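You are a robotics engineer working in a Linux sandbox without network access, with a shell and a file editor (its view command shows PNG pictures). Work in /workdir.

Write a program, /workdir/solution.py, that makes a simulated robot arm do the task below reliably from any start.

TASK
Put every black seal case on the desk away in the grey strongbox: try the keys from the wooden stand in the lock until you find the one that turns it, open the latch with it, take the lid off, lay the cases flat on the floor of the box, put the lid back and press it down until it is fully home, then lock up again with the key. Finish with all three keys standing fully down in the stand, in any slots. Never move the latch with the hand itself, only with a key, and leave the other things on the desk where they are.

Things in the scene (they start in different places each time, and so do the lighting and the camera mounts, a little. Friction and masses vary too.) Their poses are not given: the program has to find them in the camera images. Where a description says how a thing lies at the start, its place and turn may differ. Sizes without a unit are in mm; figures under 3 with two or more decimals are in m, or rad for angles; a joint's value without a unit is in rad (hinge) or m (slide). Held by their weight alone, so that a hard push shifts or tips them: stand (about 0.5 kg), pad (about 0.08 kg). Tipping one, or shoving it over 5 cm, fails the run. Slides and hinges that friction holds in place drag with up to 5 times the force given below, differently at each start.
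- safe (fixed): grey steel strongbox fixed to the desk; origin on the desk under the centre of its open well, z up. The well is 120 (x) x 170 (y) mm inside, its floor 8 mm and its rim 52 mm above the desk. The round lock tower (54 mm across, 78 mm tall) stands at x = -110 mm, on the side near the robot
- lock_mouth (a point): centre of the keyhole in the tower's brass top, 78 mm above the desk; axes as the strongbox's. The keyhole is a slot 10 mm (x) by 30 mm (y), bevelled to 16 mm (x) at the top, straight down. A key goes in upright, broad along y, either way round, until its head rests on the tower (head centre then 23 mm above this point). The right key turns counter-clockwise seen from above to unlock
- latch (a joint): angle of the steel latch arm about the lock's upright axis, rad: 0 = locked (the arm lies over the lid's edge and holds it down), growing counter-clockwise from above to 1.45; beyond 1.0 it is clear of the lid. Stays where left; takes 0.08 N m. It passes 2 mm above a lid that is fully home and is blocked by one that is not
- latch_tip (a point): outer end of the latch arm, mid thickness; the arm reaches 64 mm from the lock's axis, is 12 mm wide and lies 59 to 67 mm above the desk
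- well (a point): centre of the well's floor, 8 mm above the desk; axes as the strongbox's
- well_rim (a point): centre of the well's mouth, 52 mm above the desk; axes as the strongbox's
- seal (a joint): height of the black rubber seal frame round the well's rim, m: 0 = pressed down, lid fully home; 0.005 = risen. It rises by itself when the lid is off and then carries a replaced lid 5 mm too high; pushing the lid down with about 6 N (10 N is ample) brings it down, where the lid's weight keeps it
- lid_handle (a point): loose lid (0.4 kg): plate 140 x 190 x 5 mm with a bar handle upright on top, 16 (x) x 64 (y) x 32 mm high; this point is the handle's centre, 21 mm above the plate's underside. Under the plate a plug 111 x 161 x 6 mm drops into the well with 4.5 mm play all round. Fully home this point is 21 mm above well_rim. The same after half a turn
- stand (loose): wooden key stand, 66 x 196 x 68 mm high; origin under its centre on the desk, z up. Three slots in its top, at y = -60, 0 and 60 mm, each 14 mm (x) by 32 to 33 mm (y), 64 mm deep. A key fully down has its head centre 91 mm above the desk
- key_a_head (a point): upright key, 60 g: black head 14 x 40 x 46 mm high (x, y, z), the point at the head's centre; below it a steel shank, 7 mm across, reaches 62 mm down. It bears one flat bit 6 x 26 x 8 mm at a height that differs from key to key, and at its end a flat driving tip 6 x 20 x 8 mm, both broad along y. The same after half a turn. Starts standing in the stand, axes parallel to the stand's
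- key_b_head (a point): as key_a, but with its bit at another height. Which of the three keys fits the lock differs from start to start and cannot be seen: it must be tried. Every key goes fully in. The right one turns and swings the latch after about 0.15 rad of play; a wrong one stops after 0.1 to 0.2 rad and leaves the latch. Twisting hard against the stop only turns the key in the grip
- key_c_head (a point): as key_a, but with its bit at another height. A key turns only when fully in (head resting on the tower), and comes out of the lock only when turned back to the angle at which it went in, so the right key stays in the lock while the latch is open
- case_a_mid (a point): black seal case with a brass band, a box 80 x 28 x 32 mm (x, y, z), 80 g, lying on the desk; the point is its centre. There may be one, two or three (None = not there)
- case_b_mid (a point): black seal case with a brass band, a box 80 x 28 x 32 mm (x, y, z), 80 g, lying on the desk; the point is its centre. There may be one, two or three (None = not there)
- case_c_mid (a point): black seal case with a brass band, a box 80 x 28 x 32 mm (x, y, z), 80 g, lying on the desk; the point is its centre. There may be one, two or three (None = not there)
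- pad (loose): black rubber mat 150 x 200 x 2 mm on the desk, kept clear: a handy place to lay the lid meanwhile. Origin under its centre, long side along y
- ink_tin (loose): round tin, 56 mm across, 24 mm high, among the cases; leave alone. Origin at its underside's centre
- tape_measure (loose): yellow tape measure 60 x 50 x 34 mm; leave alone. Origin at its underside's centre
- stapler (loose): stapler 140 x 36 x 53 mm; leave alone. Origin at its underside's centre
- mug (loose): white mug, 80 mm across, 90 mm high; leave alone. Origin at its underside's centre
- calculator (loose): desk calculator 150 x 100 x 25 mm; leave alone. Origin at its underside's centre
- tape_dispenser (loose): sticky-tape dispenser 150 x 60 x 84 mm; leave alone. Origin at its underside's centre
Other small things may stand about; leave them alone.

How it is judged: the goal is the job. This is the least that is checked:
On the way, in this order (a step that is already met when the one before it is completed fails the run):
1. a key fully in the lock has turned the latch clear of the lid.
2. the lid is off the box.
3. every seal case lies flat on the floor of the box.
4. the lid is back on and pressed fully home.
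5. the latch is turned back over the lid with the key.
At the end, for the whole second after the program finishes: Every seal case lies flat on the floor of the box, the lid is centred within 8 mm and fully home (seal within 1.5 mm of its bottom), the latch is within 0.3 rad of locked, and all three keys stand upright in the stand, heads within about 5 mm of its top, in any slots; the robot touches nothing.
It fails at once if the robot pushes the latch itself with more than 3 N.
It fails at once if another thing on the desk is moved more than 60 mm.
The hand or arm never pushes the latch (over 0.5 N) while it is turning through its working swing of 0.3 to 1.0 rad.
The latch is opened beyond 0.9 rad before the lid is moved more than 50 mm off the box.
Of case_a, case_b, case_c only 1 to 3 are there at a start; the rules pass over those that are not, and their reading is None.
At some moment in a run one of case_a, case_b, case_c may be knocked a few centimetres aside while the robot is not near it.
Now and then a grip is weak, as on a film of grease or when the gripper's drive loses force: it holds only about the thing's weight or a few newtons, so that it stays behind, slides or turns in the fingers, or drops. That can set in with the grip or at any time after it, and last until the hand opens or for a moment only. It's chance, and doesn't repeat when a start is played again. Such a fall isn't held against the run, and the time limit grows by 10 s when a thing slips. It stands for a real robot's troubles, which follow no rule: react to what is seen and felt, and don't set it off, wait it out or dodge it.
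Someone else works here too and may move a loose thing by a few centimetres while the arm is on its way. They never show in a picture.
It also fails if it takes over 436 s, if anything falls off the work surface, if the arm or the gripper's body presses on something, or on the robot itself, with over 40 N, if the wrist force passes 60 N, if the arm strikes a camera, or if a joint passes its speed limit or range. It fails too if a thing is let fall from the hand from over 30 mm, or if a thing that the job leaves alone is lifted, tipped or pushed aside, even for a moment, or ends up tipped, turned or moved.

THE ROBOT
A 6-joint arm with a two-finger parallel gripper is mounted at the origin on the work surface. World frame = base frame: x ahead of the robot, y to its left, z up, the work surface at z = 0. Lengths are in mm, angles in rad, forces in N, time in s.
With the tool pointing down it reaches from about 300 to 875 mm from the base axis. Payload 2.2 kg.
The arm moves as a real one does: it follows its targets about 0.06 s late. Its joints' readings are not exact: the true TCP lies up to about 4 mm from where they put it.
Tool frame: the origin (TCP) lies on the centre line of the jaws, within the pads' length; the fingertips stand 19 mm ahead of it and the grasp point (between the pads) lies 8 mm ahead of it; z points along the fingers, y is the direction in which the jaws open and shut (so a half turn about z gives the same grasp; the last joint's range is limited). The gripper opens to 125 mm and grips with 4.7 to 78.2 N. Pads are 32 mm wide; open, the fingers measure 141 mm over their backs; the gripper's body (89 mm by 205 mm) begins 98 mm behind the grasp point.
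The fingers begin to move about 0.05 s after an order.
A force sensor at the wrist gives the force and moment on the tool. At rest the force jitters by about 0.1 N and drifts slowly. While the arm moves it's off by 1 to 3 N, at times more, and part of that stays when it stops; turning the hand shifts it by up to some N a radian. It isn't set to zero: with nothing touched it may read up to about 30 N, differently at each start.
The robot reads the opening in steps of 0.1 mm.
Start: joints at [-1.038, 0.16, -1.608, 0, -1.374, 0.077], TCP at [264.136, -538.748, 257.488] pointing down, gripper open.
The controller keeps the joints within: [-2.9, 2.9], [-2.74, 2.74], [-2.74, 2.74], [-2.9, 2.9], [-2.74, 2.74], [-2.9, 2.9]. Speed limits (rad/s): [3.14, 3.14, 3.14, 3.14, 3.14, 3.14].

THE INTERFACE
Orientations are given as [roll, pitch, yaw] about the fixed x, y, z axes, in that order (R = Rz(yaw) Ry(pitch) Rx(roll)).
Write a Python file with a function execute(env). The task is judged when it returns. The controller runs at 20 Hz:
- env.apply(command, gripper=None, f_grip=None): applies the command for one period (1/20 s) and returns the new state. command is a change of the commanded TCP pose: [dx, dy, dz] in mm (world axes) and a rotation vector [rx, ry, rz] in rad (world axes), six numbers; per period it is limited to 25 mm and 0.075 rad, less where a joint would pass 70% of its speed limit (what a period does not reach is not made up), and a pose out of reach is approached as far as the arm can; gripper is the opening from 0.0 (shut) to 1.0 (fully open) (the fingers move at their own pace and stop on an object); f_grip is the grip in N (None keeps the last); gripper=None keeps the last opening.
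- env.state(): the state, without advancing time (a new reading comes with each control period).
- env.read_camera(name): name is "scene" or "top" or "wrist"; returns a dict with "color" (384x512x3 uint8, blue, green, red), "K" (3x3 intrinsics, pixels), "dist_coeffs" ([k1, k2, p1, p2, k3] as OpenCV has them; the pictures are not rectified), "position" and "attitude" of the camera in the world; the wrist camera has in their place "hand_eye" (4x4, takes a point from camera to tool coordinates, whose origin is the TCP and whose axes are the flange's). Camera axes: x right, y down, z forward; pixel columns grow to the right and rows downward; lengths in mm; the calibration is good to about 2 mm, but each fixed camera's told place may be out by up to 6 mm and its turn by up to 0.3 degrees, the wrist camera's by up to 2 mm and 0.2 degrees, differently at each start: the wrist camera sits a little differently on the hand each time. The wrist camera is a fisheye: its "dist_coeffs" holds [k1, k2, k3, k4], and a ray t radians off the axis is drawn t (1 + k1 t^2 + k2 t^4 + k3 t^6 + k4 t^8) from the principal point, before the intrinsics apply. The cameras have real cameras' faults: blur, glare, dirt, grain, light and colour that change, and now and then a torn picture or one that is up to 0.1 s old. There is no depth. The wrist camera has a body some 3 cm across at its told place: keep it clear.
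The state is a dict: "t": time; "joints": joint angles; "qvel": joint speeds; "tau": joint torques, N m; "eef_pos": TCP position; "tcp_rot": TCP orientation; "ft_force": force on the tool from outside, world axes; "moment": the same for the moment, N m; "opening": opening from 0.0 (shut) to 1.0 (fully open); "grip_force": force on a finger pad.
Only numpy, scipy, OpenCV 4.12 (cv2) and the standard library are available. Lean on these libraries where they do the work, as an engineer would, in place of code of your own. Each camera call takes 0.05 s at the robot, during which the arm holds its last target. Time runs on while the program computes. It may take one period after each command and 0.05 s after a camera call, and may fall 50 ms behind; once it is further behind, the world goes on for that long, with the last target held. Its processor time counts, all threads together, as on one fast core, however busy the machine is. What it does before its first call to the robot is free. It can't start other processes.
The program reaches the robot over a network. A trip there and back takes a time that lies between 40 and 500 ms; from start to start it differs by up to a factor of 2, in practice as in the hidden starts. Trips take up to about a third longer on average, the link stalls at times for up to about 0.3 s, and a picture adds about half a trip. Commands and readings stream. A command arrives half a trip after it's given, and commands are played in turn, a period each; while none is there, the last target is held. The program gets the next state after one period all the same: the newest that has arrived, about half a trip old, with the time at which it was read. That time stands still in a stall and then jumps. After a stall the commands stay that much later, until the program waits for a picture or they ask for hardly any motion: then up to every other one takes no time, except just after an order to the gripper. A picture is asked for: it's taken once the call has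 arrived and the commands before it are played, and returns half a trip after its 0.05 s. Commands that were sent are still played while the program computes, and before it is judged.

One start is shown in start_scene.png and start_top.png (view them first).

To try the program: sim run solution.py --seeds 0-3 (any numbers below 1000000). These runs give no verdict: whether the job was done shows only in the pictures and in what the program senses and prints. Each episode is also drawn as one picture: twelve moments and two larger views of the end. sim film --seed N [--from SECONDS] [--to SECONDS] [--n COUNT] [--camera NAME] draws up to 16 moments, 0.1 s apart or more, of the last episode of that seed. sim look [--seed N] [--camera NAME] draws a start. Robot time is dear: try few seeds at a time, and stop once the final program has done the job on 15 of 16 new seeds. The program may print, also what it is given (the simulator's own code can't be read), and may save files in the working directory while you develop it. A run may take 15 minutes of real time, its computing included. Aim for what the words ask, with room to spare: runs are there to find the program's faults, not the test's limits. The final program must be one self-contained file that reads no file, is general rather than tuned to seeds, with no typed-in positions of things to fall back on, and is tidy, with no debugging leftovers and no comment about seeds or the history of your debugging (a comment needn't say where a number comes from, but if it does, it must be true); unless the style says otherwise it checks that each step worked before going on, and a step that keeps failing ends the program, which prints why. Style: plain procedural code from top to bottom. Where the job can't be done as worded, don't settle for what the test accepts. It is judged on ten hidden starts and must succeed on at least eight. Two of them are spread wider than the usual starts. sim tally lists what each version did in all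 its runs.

View /workdir/start_scene.png

View /workdir/start_top.png

```bash
cd /workdir; ls -la; sim --help; nproc; python3 -V
```

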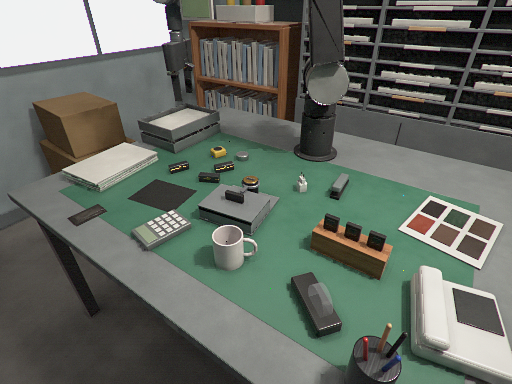

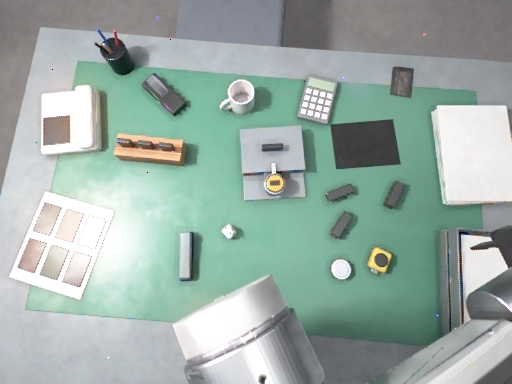

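```text
total 572
drwxr-xr-x  3 agent agent   4096 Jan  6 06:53 .
drwxr-xr-x 23 root  root    4096 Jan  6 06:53 ..
drwxr-xr-x  2 agent agent   4096 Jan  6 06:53 pics
-rw-r--r--  1 agent agent 326206 Jan  1  1970 start_scene.png
-rw-r--r--  1 agent agent 243046 Jan  1  1970 start_top.png
usage: sim [-h] {run,look,film,tally} ...

positional arguments:
  {run,look,film,tally}

options:
  -h, --help            show this help message and exit
4
Python 3.13.15
```

```bash
cd /workdir; sim run --help; sim look --help; sim film --help; sim tally --help; ls pics; python3 -c "import cv2,scipy,numpy;print(cv2.__version__,scipy.__version__,numpy.__version__)"; pip list 2>/dev/null
```

```bash
cd /workdir; for s in 1 2 3 4 5 6; do sim look --seed $s --camera top; done; ls pics
```

```text
usage: sim run [-h] [--seeds SEEDS] [--film] program

positional arguments:
  program

options:
  -h, --help     show this help message and exit
  --seeds SEEDS
  --film
usage: sim look [-h] [--seed SEED] [--camera CAMERA]

options:
  -h, --help       show this help message and exit
  --seed SEED
  --camera CAMERA
usage: sim film [-h] [--seed SEED] [--from START] [--to STOP] [--n N]
                [--camera CAMERA]

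options:
  -h, --help       show this help message and exit
  --seed SEED
  --from START
  --to STOP
  --n N
  --camera CAMERA
usage: sim tally [-h] [program]

positional arguments:
  program

options:
  -h, --help  show this help message and exit
4.12.0 1.16.1 2.3.5
```

```text
picture: /workdir/pics/look_1.png
picture: /workdir/pics/look_2.png
picture: /workdir/pics/look_3.png
picture: /workdir/pics/look_4.png
picture: /workdir/pics/look_5.png
picture: /workdir/pics/look_6.png
look_1.png
look_2.png
look_3.png
look_4.png
look_5.png
look_6.png
```

```bash
cd /workdir; python3 -c "
import cv2,numpy as np
im=[cv2.imread(f'pics/look_{i}.png') for i in range(1,7)]
print(im[0].shape)
cv2.imwrite('m.png',np.vstack([np.hstack(im[:3]),np.hstack(im[3:])]))"
```

View /workdir/m.png

```text
(384, 512, 3)
```

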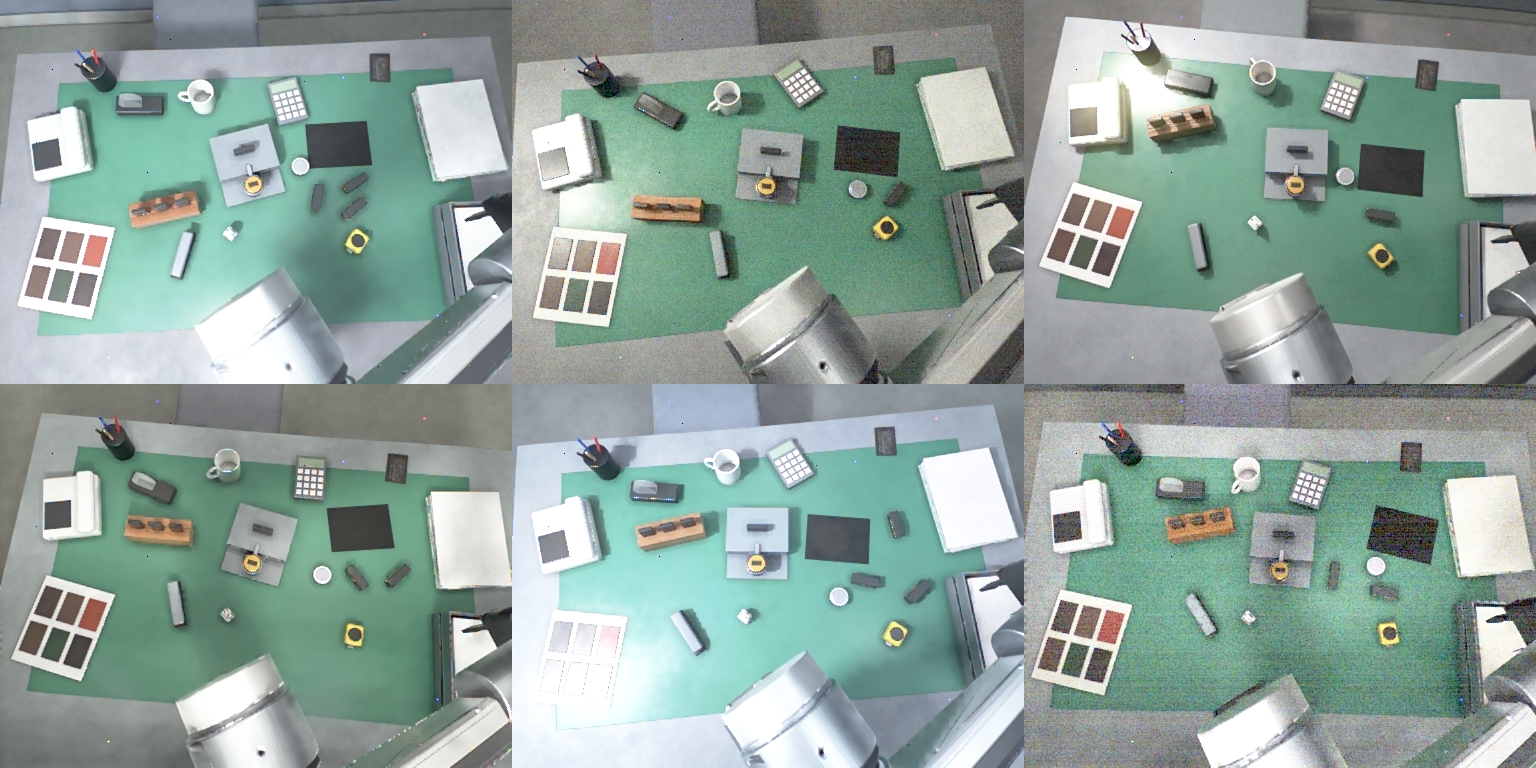

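```bash
cd /workdir; mkdir -p d; cat > probe.py <<'E'
import numpy as np, cv2, pickle, time
from scipy.spatial.transform import Rotation as Ro
def execute(env):
    np.set_printoptions(precision=4,suppress=True,linewidth=200)
    s=env.state(); print(s)
    out=[]
    for n in ['scene','top','wrist']:
        c=env.read_camera(n); print(n,env.state()['t'],{k:v for k,v in c.items() if k!='color'}); out.append((n,c,env.state()))
    p=np.array(s['eef_pos'],float); R=Ro.from_euler('xyz',s['tcp_rot'])
    log=[]
    def move(q,yaw):
        nonlocal p,R
        R1=Ro.from_euler('xyz',[np.pi,0,yaw]); rv=(R1*R.inv()).as_rotvec(); d=np.array(q)-p
        n=int(max(np.linalg.norm(d)/12,np.linalg.norm(rv)/.04,6)*1.5)
        u=np.linspace(0,1,n+1); u=u*u*(3-2*u)
        for k in range(n):
            w=u[k+1]-u[k]
            st=env.apply(np.r_[d*w,rv*w]); log.append((p+d*u[k+1],st))
        p=p+d;R=R1
        for k in range(20): st=env.apply(np.zeros(6)); log.append((p,st))
        print(st['t'],p,st['eef_pos'],st['tcp_rot'],st['joints'],st['ft_force'],st['moment'])
        c=env.read_camera('wrist'); out.append(('wrist',c,env.state())); print(env.state()['t'])
    y0=s['tcp_rot'][2]
    move([450,-300,250],y0)
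    move([500,0,250],y0+1)
    move([500,0,150],y0+1)
    move([500,300,250],y0+1)
    move([500,300,250],y0+2.2)
    pickle.dump((out,log),open('d/probe.pkl','wb'))
E
sim run probe.py --seeds 1
```

```text
seed 1: ran (17.29 s)
  peaks (forces smoothed over 0.04 s; joint_speed as a share of its limit): {'wrist_N': 3.08, 'joint_speed': 0.26}
  printed:
    {'t': 0.0, 'joints': array([-1.0383,  0.1601, -1.6181,  0.0024, -1.3739,  0.0767]), 'qvel': array([-0.0004,  0.001 , -0.0029,  0.0004,  0.0033,  0.0015]), 'tau': array([  0.006 , -44.0723,  30.2182,  -1.8059,  -0.0458,   0.0051]), 'eef_pos': array([ 262.3186, -533.8903,  251.8465]), 'tcp_rot': array([-3.1401,  0.0107, -1.1154]), 'ft_force': array([ 1.5123, -9.3332, -4.2735]), 'moment': array([0.0323, 0.0111, 0.0028]), 'grip_force': 0.0, 'opening': 1.0001599488163784}
    scene 0.2167 {'K': array([[292.944,   0.   , 257.092],
           [  0.   , 292.984, 187.996],
           [  0.   ,   0.   ,   1.   ]]), 'dist_coeffs': array([-0.033 ,  0.0374,  0.0003, -0.0001, -0.013 ]), 'position': array([1138.1332,  476.1312,  561.2374]), 'attitude': array([-2.1341, -0.0073,  2.1811])}
    top 0.5167 {'K': array([[393.6 ,   0.  , 255.58],
           [  0.  , 393.6 , 167.1 ],
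           [  0.  ,   0.  ,   1.  ]]), 'dist_coeffs': array([ 0.16, -0.22,  0.  ,  0.  ,  0.  ]), 'position': array([ 225.9122,   19.7692, 1225.6454]), 'attitude': array([-2.904 ,  0.01  , -1.6089])}
    wrist 0.8167 {'K': array([[335.44,   0.  , 255.5 ],
           [  0.  , 335.2 , 191.5 ],
           [  0.  ,   0.  ,   1.  ]]), 'dist_coeffs': array([-0.012,  0.   ,  0.   ,  0.   ]), 'hand_eye': array([[   0.0012,   -0.9668,   -0.2556,   83.2477],
           [   1.    ,    0.0011,    0.0003,  -10.1601],
           [  -0.    ,   -0.2556,    0.9668, -185.3984],
           [   0.    ,    0.    ,    0.    ,    1.    ]])}
    3.6667 [ 450. -300.  250.] [ 451.7548 -304.9477  255.6657] [ 3.1397 -0.0109 -1.1149] [-0.504   0.0186 -1.7632 -0.008  -1.3519  0.6127] [ 1.336  -9.1509 -4.3383] [ 0.0531  0.0202 -0.0046]
    3.975
    6.875 [500.   0. 250.] [501.8057  -4.5952 255.5804] [ 3.1403 -0.0106 -0.1146] [ 0.0851 -0.0915 -1.8699 -0.0035 -1.353   0.2004] [ 1.6069 -8.6166 -4.2724] [ 0.0073  0.0805 -0.1201]
    7.1833
    8.7833 [500.   0. 150.] [501.7979  -4.8923 155.7094] [ 3.1401 -0.0107 -0.115 ] [ 0.0847 -0.0123 -1.9866 -0.004  -1.1571  0.2013] [ 1.4939 -8.8651 -4.3694] [ 0.0047  0.0817 -0.1179]
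    9.0917
    12.0417 [500. 300. 250.] [501.7665 294.9828 255.4904] [ 3.1394 -0.0105 -0.115 ] [ 0.616   0.1109 -1.6668 -0.0088 -1.3575  0.7329] [ 2.0198 -9.1275 -4.2257] [-0.0004  0.0893 -0.126 ]
    12.35
    15.6 [500. 300. 250.] [501.9261 295.2006 255.6643] [ 3.1399 -0.011   1.0851] [ 0.6083  0.1085 -1.6677  0.0037 -1.3549 -0.4775] [ 1.3606 -8.6888 -4.2784] [-0.0806  0.0541 -0.1189]
    15.9083
seed 1 drawn, picture: /workdir/pics/film_1_1.png
1 run
```

```bash
cd /workdir; python3 -c "
import cv2,numpy as np,pickle
out,log=pickle.load(open('d/probe.pkl','rb'))
im=[c['color'] for n,c,s in out[2:]]
cv2.imwrite('m.png',np.vstack([np.hstack(im[:3]),np.hstack(im[3:])]))
np.set_printoptions(precision=2,suppress=True,linewidth=200)
for p,s in log[:110]: print(round(s['t'],3),p,s['eef_pos'],s['ft_force'])
"
```

View /workdir/m.png

View /workdir/pics/film_1_1.png

```text
0.867 [ 262.72 -533.39  251.84] [ 262.29 -533.91  251.85] [ 1.5  -9.38 -4.17]
0.917 [ 263.9  -531.91  251.83] [ 262.29 -533.91  251.85] [ 1.46 -9.51 -4.24]
0.967 [ 265.82 -529.53  251.81] [ 262.29 -533.9   251.85] [ 1.39 -9.2  -4.26]
1.017 [ 268.42 -526.28  251.79] [ 262.28 -533.9   251.84] [ 1.5  -9.26 -4.18]
1.067 [ 271.67 -522.23  251.75] [ 262.28 -533.89  251.91] [ 1.29 -9.49 -4.56]
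1.117 [ 275.52 -517.43  251.72] [ 262.54 -533.71  252.37] [ 0.38 -9.92 -4.99]
1.167 [ 279.93 -511.94  251.67] [ 264.12 -532.97  253.55] [ -0.   -10.47  -5.13]
1.217 [ 284.85 -505.82  251.62] [ 266.86 -530.94  254.9 ] [ 0.85 -9.82 -4.16]
1.267 [ 290.23 -499.11  251.57] [ 270.2  -528.23  255.85] [ 1.63 -9.51 -3.49]
1.317 [ 296.04 -491.87  251.51] [ 273.58 -524.69  256.3 ] [  0.64 -10.47  -3.31]
1.367 [ 302.22 -484.16  251.45] [ 277.91 -519.65  256.51] [ 1.47 -9.48 -3.41]
1.417 [ 308.74 -476.04  251.39] [ 282.98 -513.84  256.69] [ 1.96 -9.76 -4.43]
1.467 [ 315.54 -467.56  251.32] [ 288.34 -507.51  256.86] [ 1.58 -8.84 -5.03]
1.517 [ 322.6  -458.77  251.25] [ 294.08 -500.65  257.  ] [  1.15 -10.25  -3.97]
1.567 [ 329.85 -449.74  251.18] [ 300.21 -493.23  257.11] [ 1.   -9.15 -4.68]
1.617 [ 337.25 -440.51  251.11] [ 306.6  -485.31  257.13] [ 0.32 -8.14 -5.21]
1.667 [ 344.77 -431.14  251.04] [ 313.26 -476.99  257.11] [-0.04 -8.4  -4.27]
1.717 [ 352.36 -421.69  250.96] [ 320.18 -468.34  257.1 ] [ 0.61 -9.92 -4.57]
1.767 [ 359.96 -412.21  250.89] [ 327.33 -459.41  257.09] [ 0.37 -8.94 -3.9 ]
1.817 [ 367.55 -402.75  250.81] [ 334.65 -450.26  257.08] [ 1.65 -8.45 -3.57]
1.867 [ 375.07 -393.38  250.74] [ 342.12 -440.92  257.06] [ 0.88 -8.98 -1.6 ]
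1.917 [ 382.47 -384.15  250.66] [ 349.68 -431.47  257.03] [ 1.53 -9.21 -3.44]
1.967 [ 389.72 -375.12  250.59] [ 357.29 -421.95  257.01] [ 1.19 -8.18 -3.84]
2.017 [ 396.77 -366.33  250.52] [ 364.9  -412.42  256.96] [ 1.14 -9.29 -4.62]
2.067 [ 403.58 -357.85  250.46] [ 372.48 -402.94  256.93] [ 1.15 -8.77 -4.22]
2.117 [ 410.1  -349.73  250.39] [ 379.97 -393.57  256.89] [ 1.04 -8.6  -4.71]
2.167 [ 416.28 -342.02  250.33] [ 387.33 -384.34  256.83] [ 2.4  -8.47 -4.99]
2.217 [ 422.09 -334.78  250.27] [ 394.53 -375.33  256.77] [ 2.51 -9.04 -5.3 ]
2.267 [ 427.47 -328.07  250.22] [ 401.51 -366.59  256.71] [ 2.64 -9.15 -3.49]
2.317 [ 432.39 -321.95  250.17] [ 408.22 -358.16  256.64] [ 2.8  -8.65 -3.63]
2.367 [ 436.79 -316.46  250.13] [ 414.64 -350.12  256.58] [ 2.36 -8.67 -3.85]
2.417 [ 440.64 -311.66  250.09] [ 420.71 -342.51  256.51] [ 1.79 -9.87 -3.63]
2.467 [ 443.89 -307.61  250.06] [ 426.38 -335.39  256.44] [ 1.84 -9.52 -4.29]
2.517 [ 446.5  -304.36  250.03] [ 431.62 -328.82  256.39] [ 1.57 -8.71 -3.2 ]
2.567 [ 448.41 -301.98  250.02] [ 436.27 -322.82  256.44] [ 1.84 -8.41 -5.12]
2.617 [ 449.6 -300.5  250. ] [ 440.29 -317.61  256.47] [ 2.36 -8.52 -2.72]
2.667 [ 450. -300.  250.] [ 443.59 -313.2   256.04] [ 2.   -8.78 -3.04]
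2.717 [ 450. -300.  250.] [ 446.14 -309.41  255.32] [ 1.87 -9.2  -4.14]
2.767 [ 450. -300.  250.] [ 448.42 -306.68  255.  ] [ 1.43 -8.66 -4.24]
2.817 [ 450. -300.  250.] [ 450.25 -305.    255.09] [ 1.56 -9.   -3.74]
2.867 [ 450. -300.  250.] [ 451.36 -304.22  255.26] [ 1.97 -8.31 -4.22]
2.917 [ 450. -300.  250.] [ 451.61 -304.27  255.38] [ 1.67 -8.95 -4.14]
2.967 [ 450. -300.  250.] [ 451.47 -304.71  255.44] [ 0.95 -9.73 -4.16]
3.017 [ 450. -300.  250.] [ 451.63 -304.59  255.45] [ 1.56 -9.1  -4.41]
3.067 [ 450. -300.  250.] [ 451.7 -304.6  255.5] [ 1.26 -9.28 -4.11]
3.117 [ 450. -300.  250.] [ 451.67 -304.78  255.56] [ 1.42 -9.54 -4.1 ]
3.167 [ 450. -300.  250.] [ 451.78 -304.67  255.57] [ 1.31 -9.26 -4.17]
3.217 [ 450. -300.  250.] [ 451.8  -304.7   255.59] [ 1.62 -9.13 -4.18]
3.267 [ 450. -300.  250.] [ 451.78 -304.8   255.62] [ 1.39 -9.37 -4.26]
3.317 [ 450. -300.  250.] [ 451.85 -304.72  255.62] [ 1.42 -9.04 -4.3 ]
3.367 [ 450. -300.  250.] [ 451.84 -304.75  255.63] [ 1.31 -9.29 -4.09]
3.417 [ 450. -300.  250.] [ 451.83 -304.79  255.65] [ 1.58 -9.11 -4.14]
3.467 [ 450. -300.  250.] [ 451.87 -304.74  255.65] [ 1.57 -9.24 -4.14]
3.517 [ 450. -300.  250.] [ 451.86 -304.77  255.65] [ 1.26 -9.27 -4.18]
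3.567 [ 450. -300.  250.] [ 451.85 -304.8   255.66] [ 1.41 -9.25 -4.53]
3.617 [ 450. -300.  250.] [ 451.79 -304.88  255.66] [ 1.57 -9.15 -4.42]
3.667 [ 450. -300.  250.] [ 451.75 -304.95  255.67] [ 1.34 -9.15 -4.34]
4.025 [ 450.1  -299.39  250.  ] [ 451.71 -305.02  255.66] [ 1.14 -9.42 -4.24]
4.075 [ 450.4  -297.59  250.  ] [ 451.71 -305.02  255.67] [ 1.51 -9.27 -4.49]
4.125 [ 450.89 -294.69  250.  ] [ 451.71 -305.01  255.66] [ 1.28 -9.31 -4.41]
4.175 [ 451.55 -290.73  250.  ] [ 451.72 -305.    255.66] [ 1.46 -9.35 -4.28]
4.225 [ 452.37 -285.79  250.  ] [ 451.76 -304.92  255.65] [ 1.53 -9.29 -4.54]
4.275 [ 453.35 -279.92  250.  ] [ 451.85 -304.76  255.68] [  1.3  -10.19  -4.61]
4.325 [ 454.46 -273.21  250.  ] [ 452.5  -303.23  255.92] [  1.56 -10.89  -4.27]
4.375 [ 455.72 -265.71  250.  ] [ 453.26 -299.7   256.14] [  2.06 -10.17  -3.13]
4.425 [ 457.09 -257.49  250.  ] [ 453.91 -294.99  256.11] [  1.45 -11.01  -3.32]
4.475 [ 458.57 -248.61  250.  ] [ 454.71 -289.08  255.96] [ 1.45 -9.85 -3.94]
4.525 [ 460.14 -239.14  250.  ] [ 455.8  -282.22  255.9 ] [ 3.11 -9.31 -3.84]
4.575 [ 461.81 -229.14  250.  ] [ 457.02 -274.71  255.92] [  2.45 -10.03  -3.27]
4.625 [ 463.55 -218.69  250.  ] [ 458.39 -266.53  255.96] [ 3.03 -9.91 -4.  ]
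4.675 [ 465.36 -207.84  250.  ] [ 459.9 -257.7  256. ] [  1.98 -11.06  -4.87]
4.725 [ 467.22 -196.67  250.  ] [ 461.51 -248.38  256.05] [  2.01 -10.06  -3.35]
4.775 [ 469.13 -185.23  250.  ] [ 463.22 -238.58  256.12] [  1.78 -10.23  -4.04]
4.825 [ 471.07 -173.6   250.  ] [ 465.01 -228.3   256.19] [ 1.72 -9.02 -4.94]
4.875 [ 473.03 -161.83  250.  ] [ 466.89 -217.6   256.25] [ 2.18 -9.42 -3.74]
4.925 [ 475. -150.  250.] [ 468.82 -206.55  256.3 ] [ 1.11 -9.22 -5.02]
4.975 [ 476.97 -138.17  250.  ] [ 470.81 -195.19  256.35] [ 1.09 -9.81 -3.2 ]
5.025 [ 478.93 -126.4   250.  ] [ 472.75 -184.58  256.45] [ 1.24 -9.54 -3.92]
5.075 [ 480.87 -114.77  250.  ] [ 474.51 -174.22  256.45] [  0.42 -10.39  -4.26]
5.125 [ 482.78 -103.33  250.  ] [ 476.61 -161.87  256.35] [ 2.22 -9.39 -3.96]
5.175 [484.64 -92.16 250.  ] [ 478.68 -150.14  256.46] [  1.36 -10.26  -3.91]
5.225 [486.45 -81.31 250.  ] [ 480.72 -138.33  256.53] [ 1.85 -8.04 -4.03]
5.275 [488.19 -70.86 250.  ] [ 482.73 -126.42  256.54] [ 2.31 -9.75 -4.85]
5.325 [489.86 -60.86 250.  ] [ 484.55 -114.8   256.57] [ 0.21 -9.65 -3.56]
5.375 [491.43 -51.39 250.  ] [ 486.43 -103.33  256.56] [ 1.15 -9.33 -6.02]
5.425 [492.91 -42.51 250.  ] [488.26 -92.18 256.56] [ 1.6  -9.29 -5.55]
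5.475 [494.28 -34.29 250.  ] [490.03 -81.39 256.57] [ 1.6  -8.96 -4.23]
5.525 [495.54 -26.79 250.  ] [491.7  -71.01 256.54] [ 2.71 -9.   -3.28]
5.575 [496.65 -20.08 250.  ] [492.93 -61.11 256.5 ] [ 2.97 -8.45 -4.4 ]
5.625 [497.63 -14.21 250.  ] [494.1  -51.75 256.37] [ 1.32 -7.89 -3.92]
5.675 [498.45  -9.27 250.  ] [494.94 -43.03 255.9 ] [ 1.9  -8.34 -4.59]
5.725 [499.11  -5.31 250.  ] [495.96 -34.99 255.58] [ 1.36 -8.14 -5.16]
5.775 [499.6   -2.41 250.  ] [497.1  -27.73 255.6 ] [ 1.31 -7.66 -4.63]
5.825 [499.9   -0.61 250.  ] [498.35 -21.37 255.71] [ 1.34 -8.18 -4.3 ]
5.875 [500.   0. 250.] [499.47 -16.01 255.76] [ 1.58 -8.49 -4.18]
5.925 [500.   0. 250.] [500.39 -11.57 255.73] [ 1.2  -7.84 -5.08]
5.975 [500.   0. 250.] [501.1   -8.16 255.66] [ 0.87 -8.43 -4.47]
6.025 [500.   0. 250.] [501.61  -5.8  255.59] [ 1.82 -8.32 -4.43]
6.075 [500.   0. 250.] [501.88  -4.56 255.54] [ 2.13 -8.47 -3.9 ]
6.125 [500.   0. 250.] [501.82  -4.45 255.53] [ 1.88 -8.46 -4.35]
6.175 [500.   0. 250.] [501.74  -4.72 255.51] [ 1.48 -9.41 -4.25]
6.225 [500.   0. 250.] [501.72  -4.49 255.51] [ 1.72 -8.39 -4.22]
6.275 [500.   0. 250.] [501.75  -4.57 255.57] [ 1.55 -8.93 -3.99]
6.325 [500.   0. 250.] [501.78  -4.64 255.61] [ 1.69 -9.11 -4.33]
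6.375 [500.   0. 250.] [501.78  -4.5  255.62] [ 1.35 -8.5  -4.25]
6.425 [500.   0. 250.] [501.81  -4.61 255.67] [ 1.86 -8.83 -4.08]
6.475 [500.   0. 250.] [501.82  -4.58 255.68] [ 1.83 -8.86 -4.27]
6.525 [500.   0. 250.] [501.81  -4.54 255.69] [ 1.74 -9.08 -4.35]
6.575 [500.   0. 250.] [501.83  -4.6  255.68] [ 1.31 -8.85 -3.99]
6.625 [500.   0. 250.] [501.81  -4.56 255.61] [ 1.73 -8.53 -4.2 ]
```

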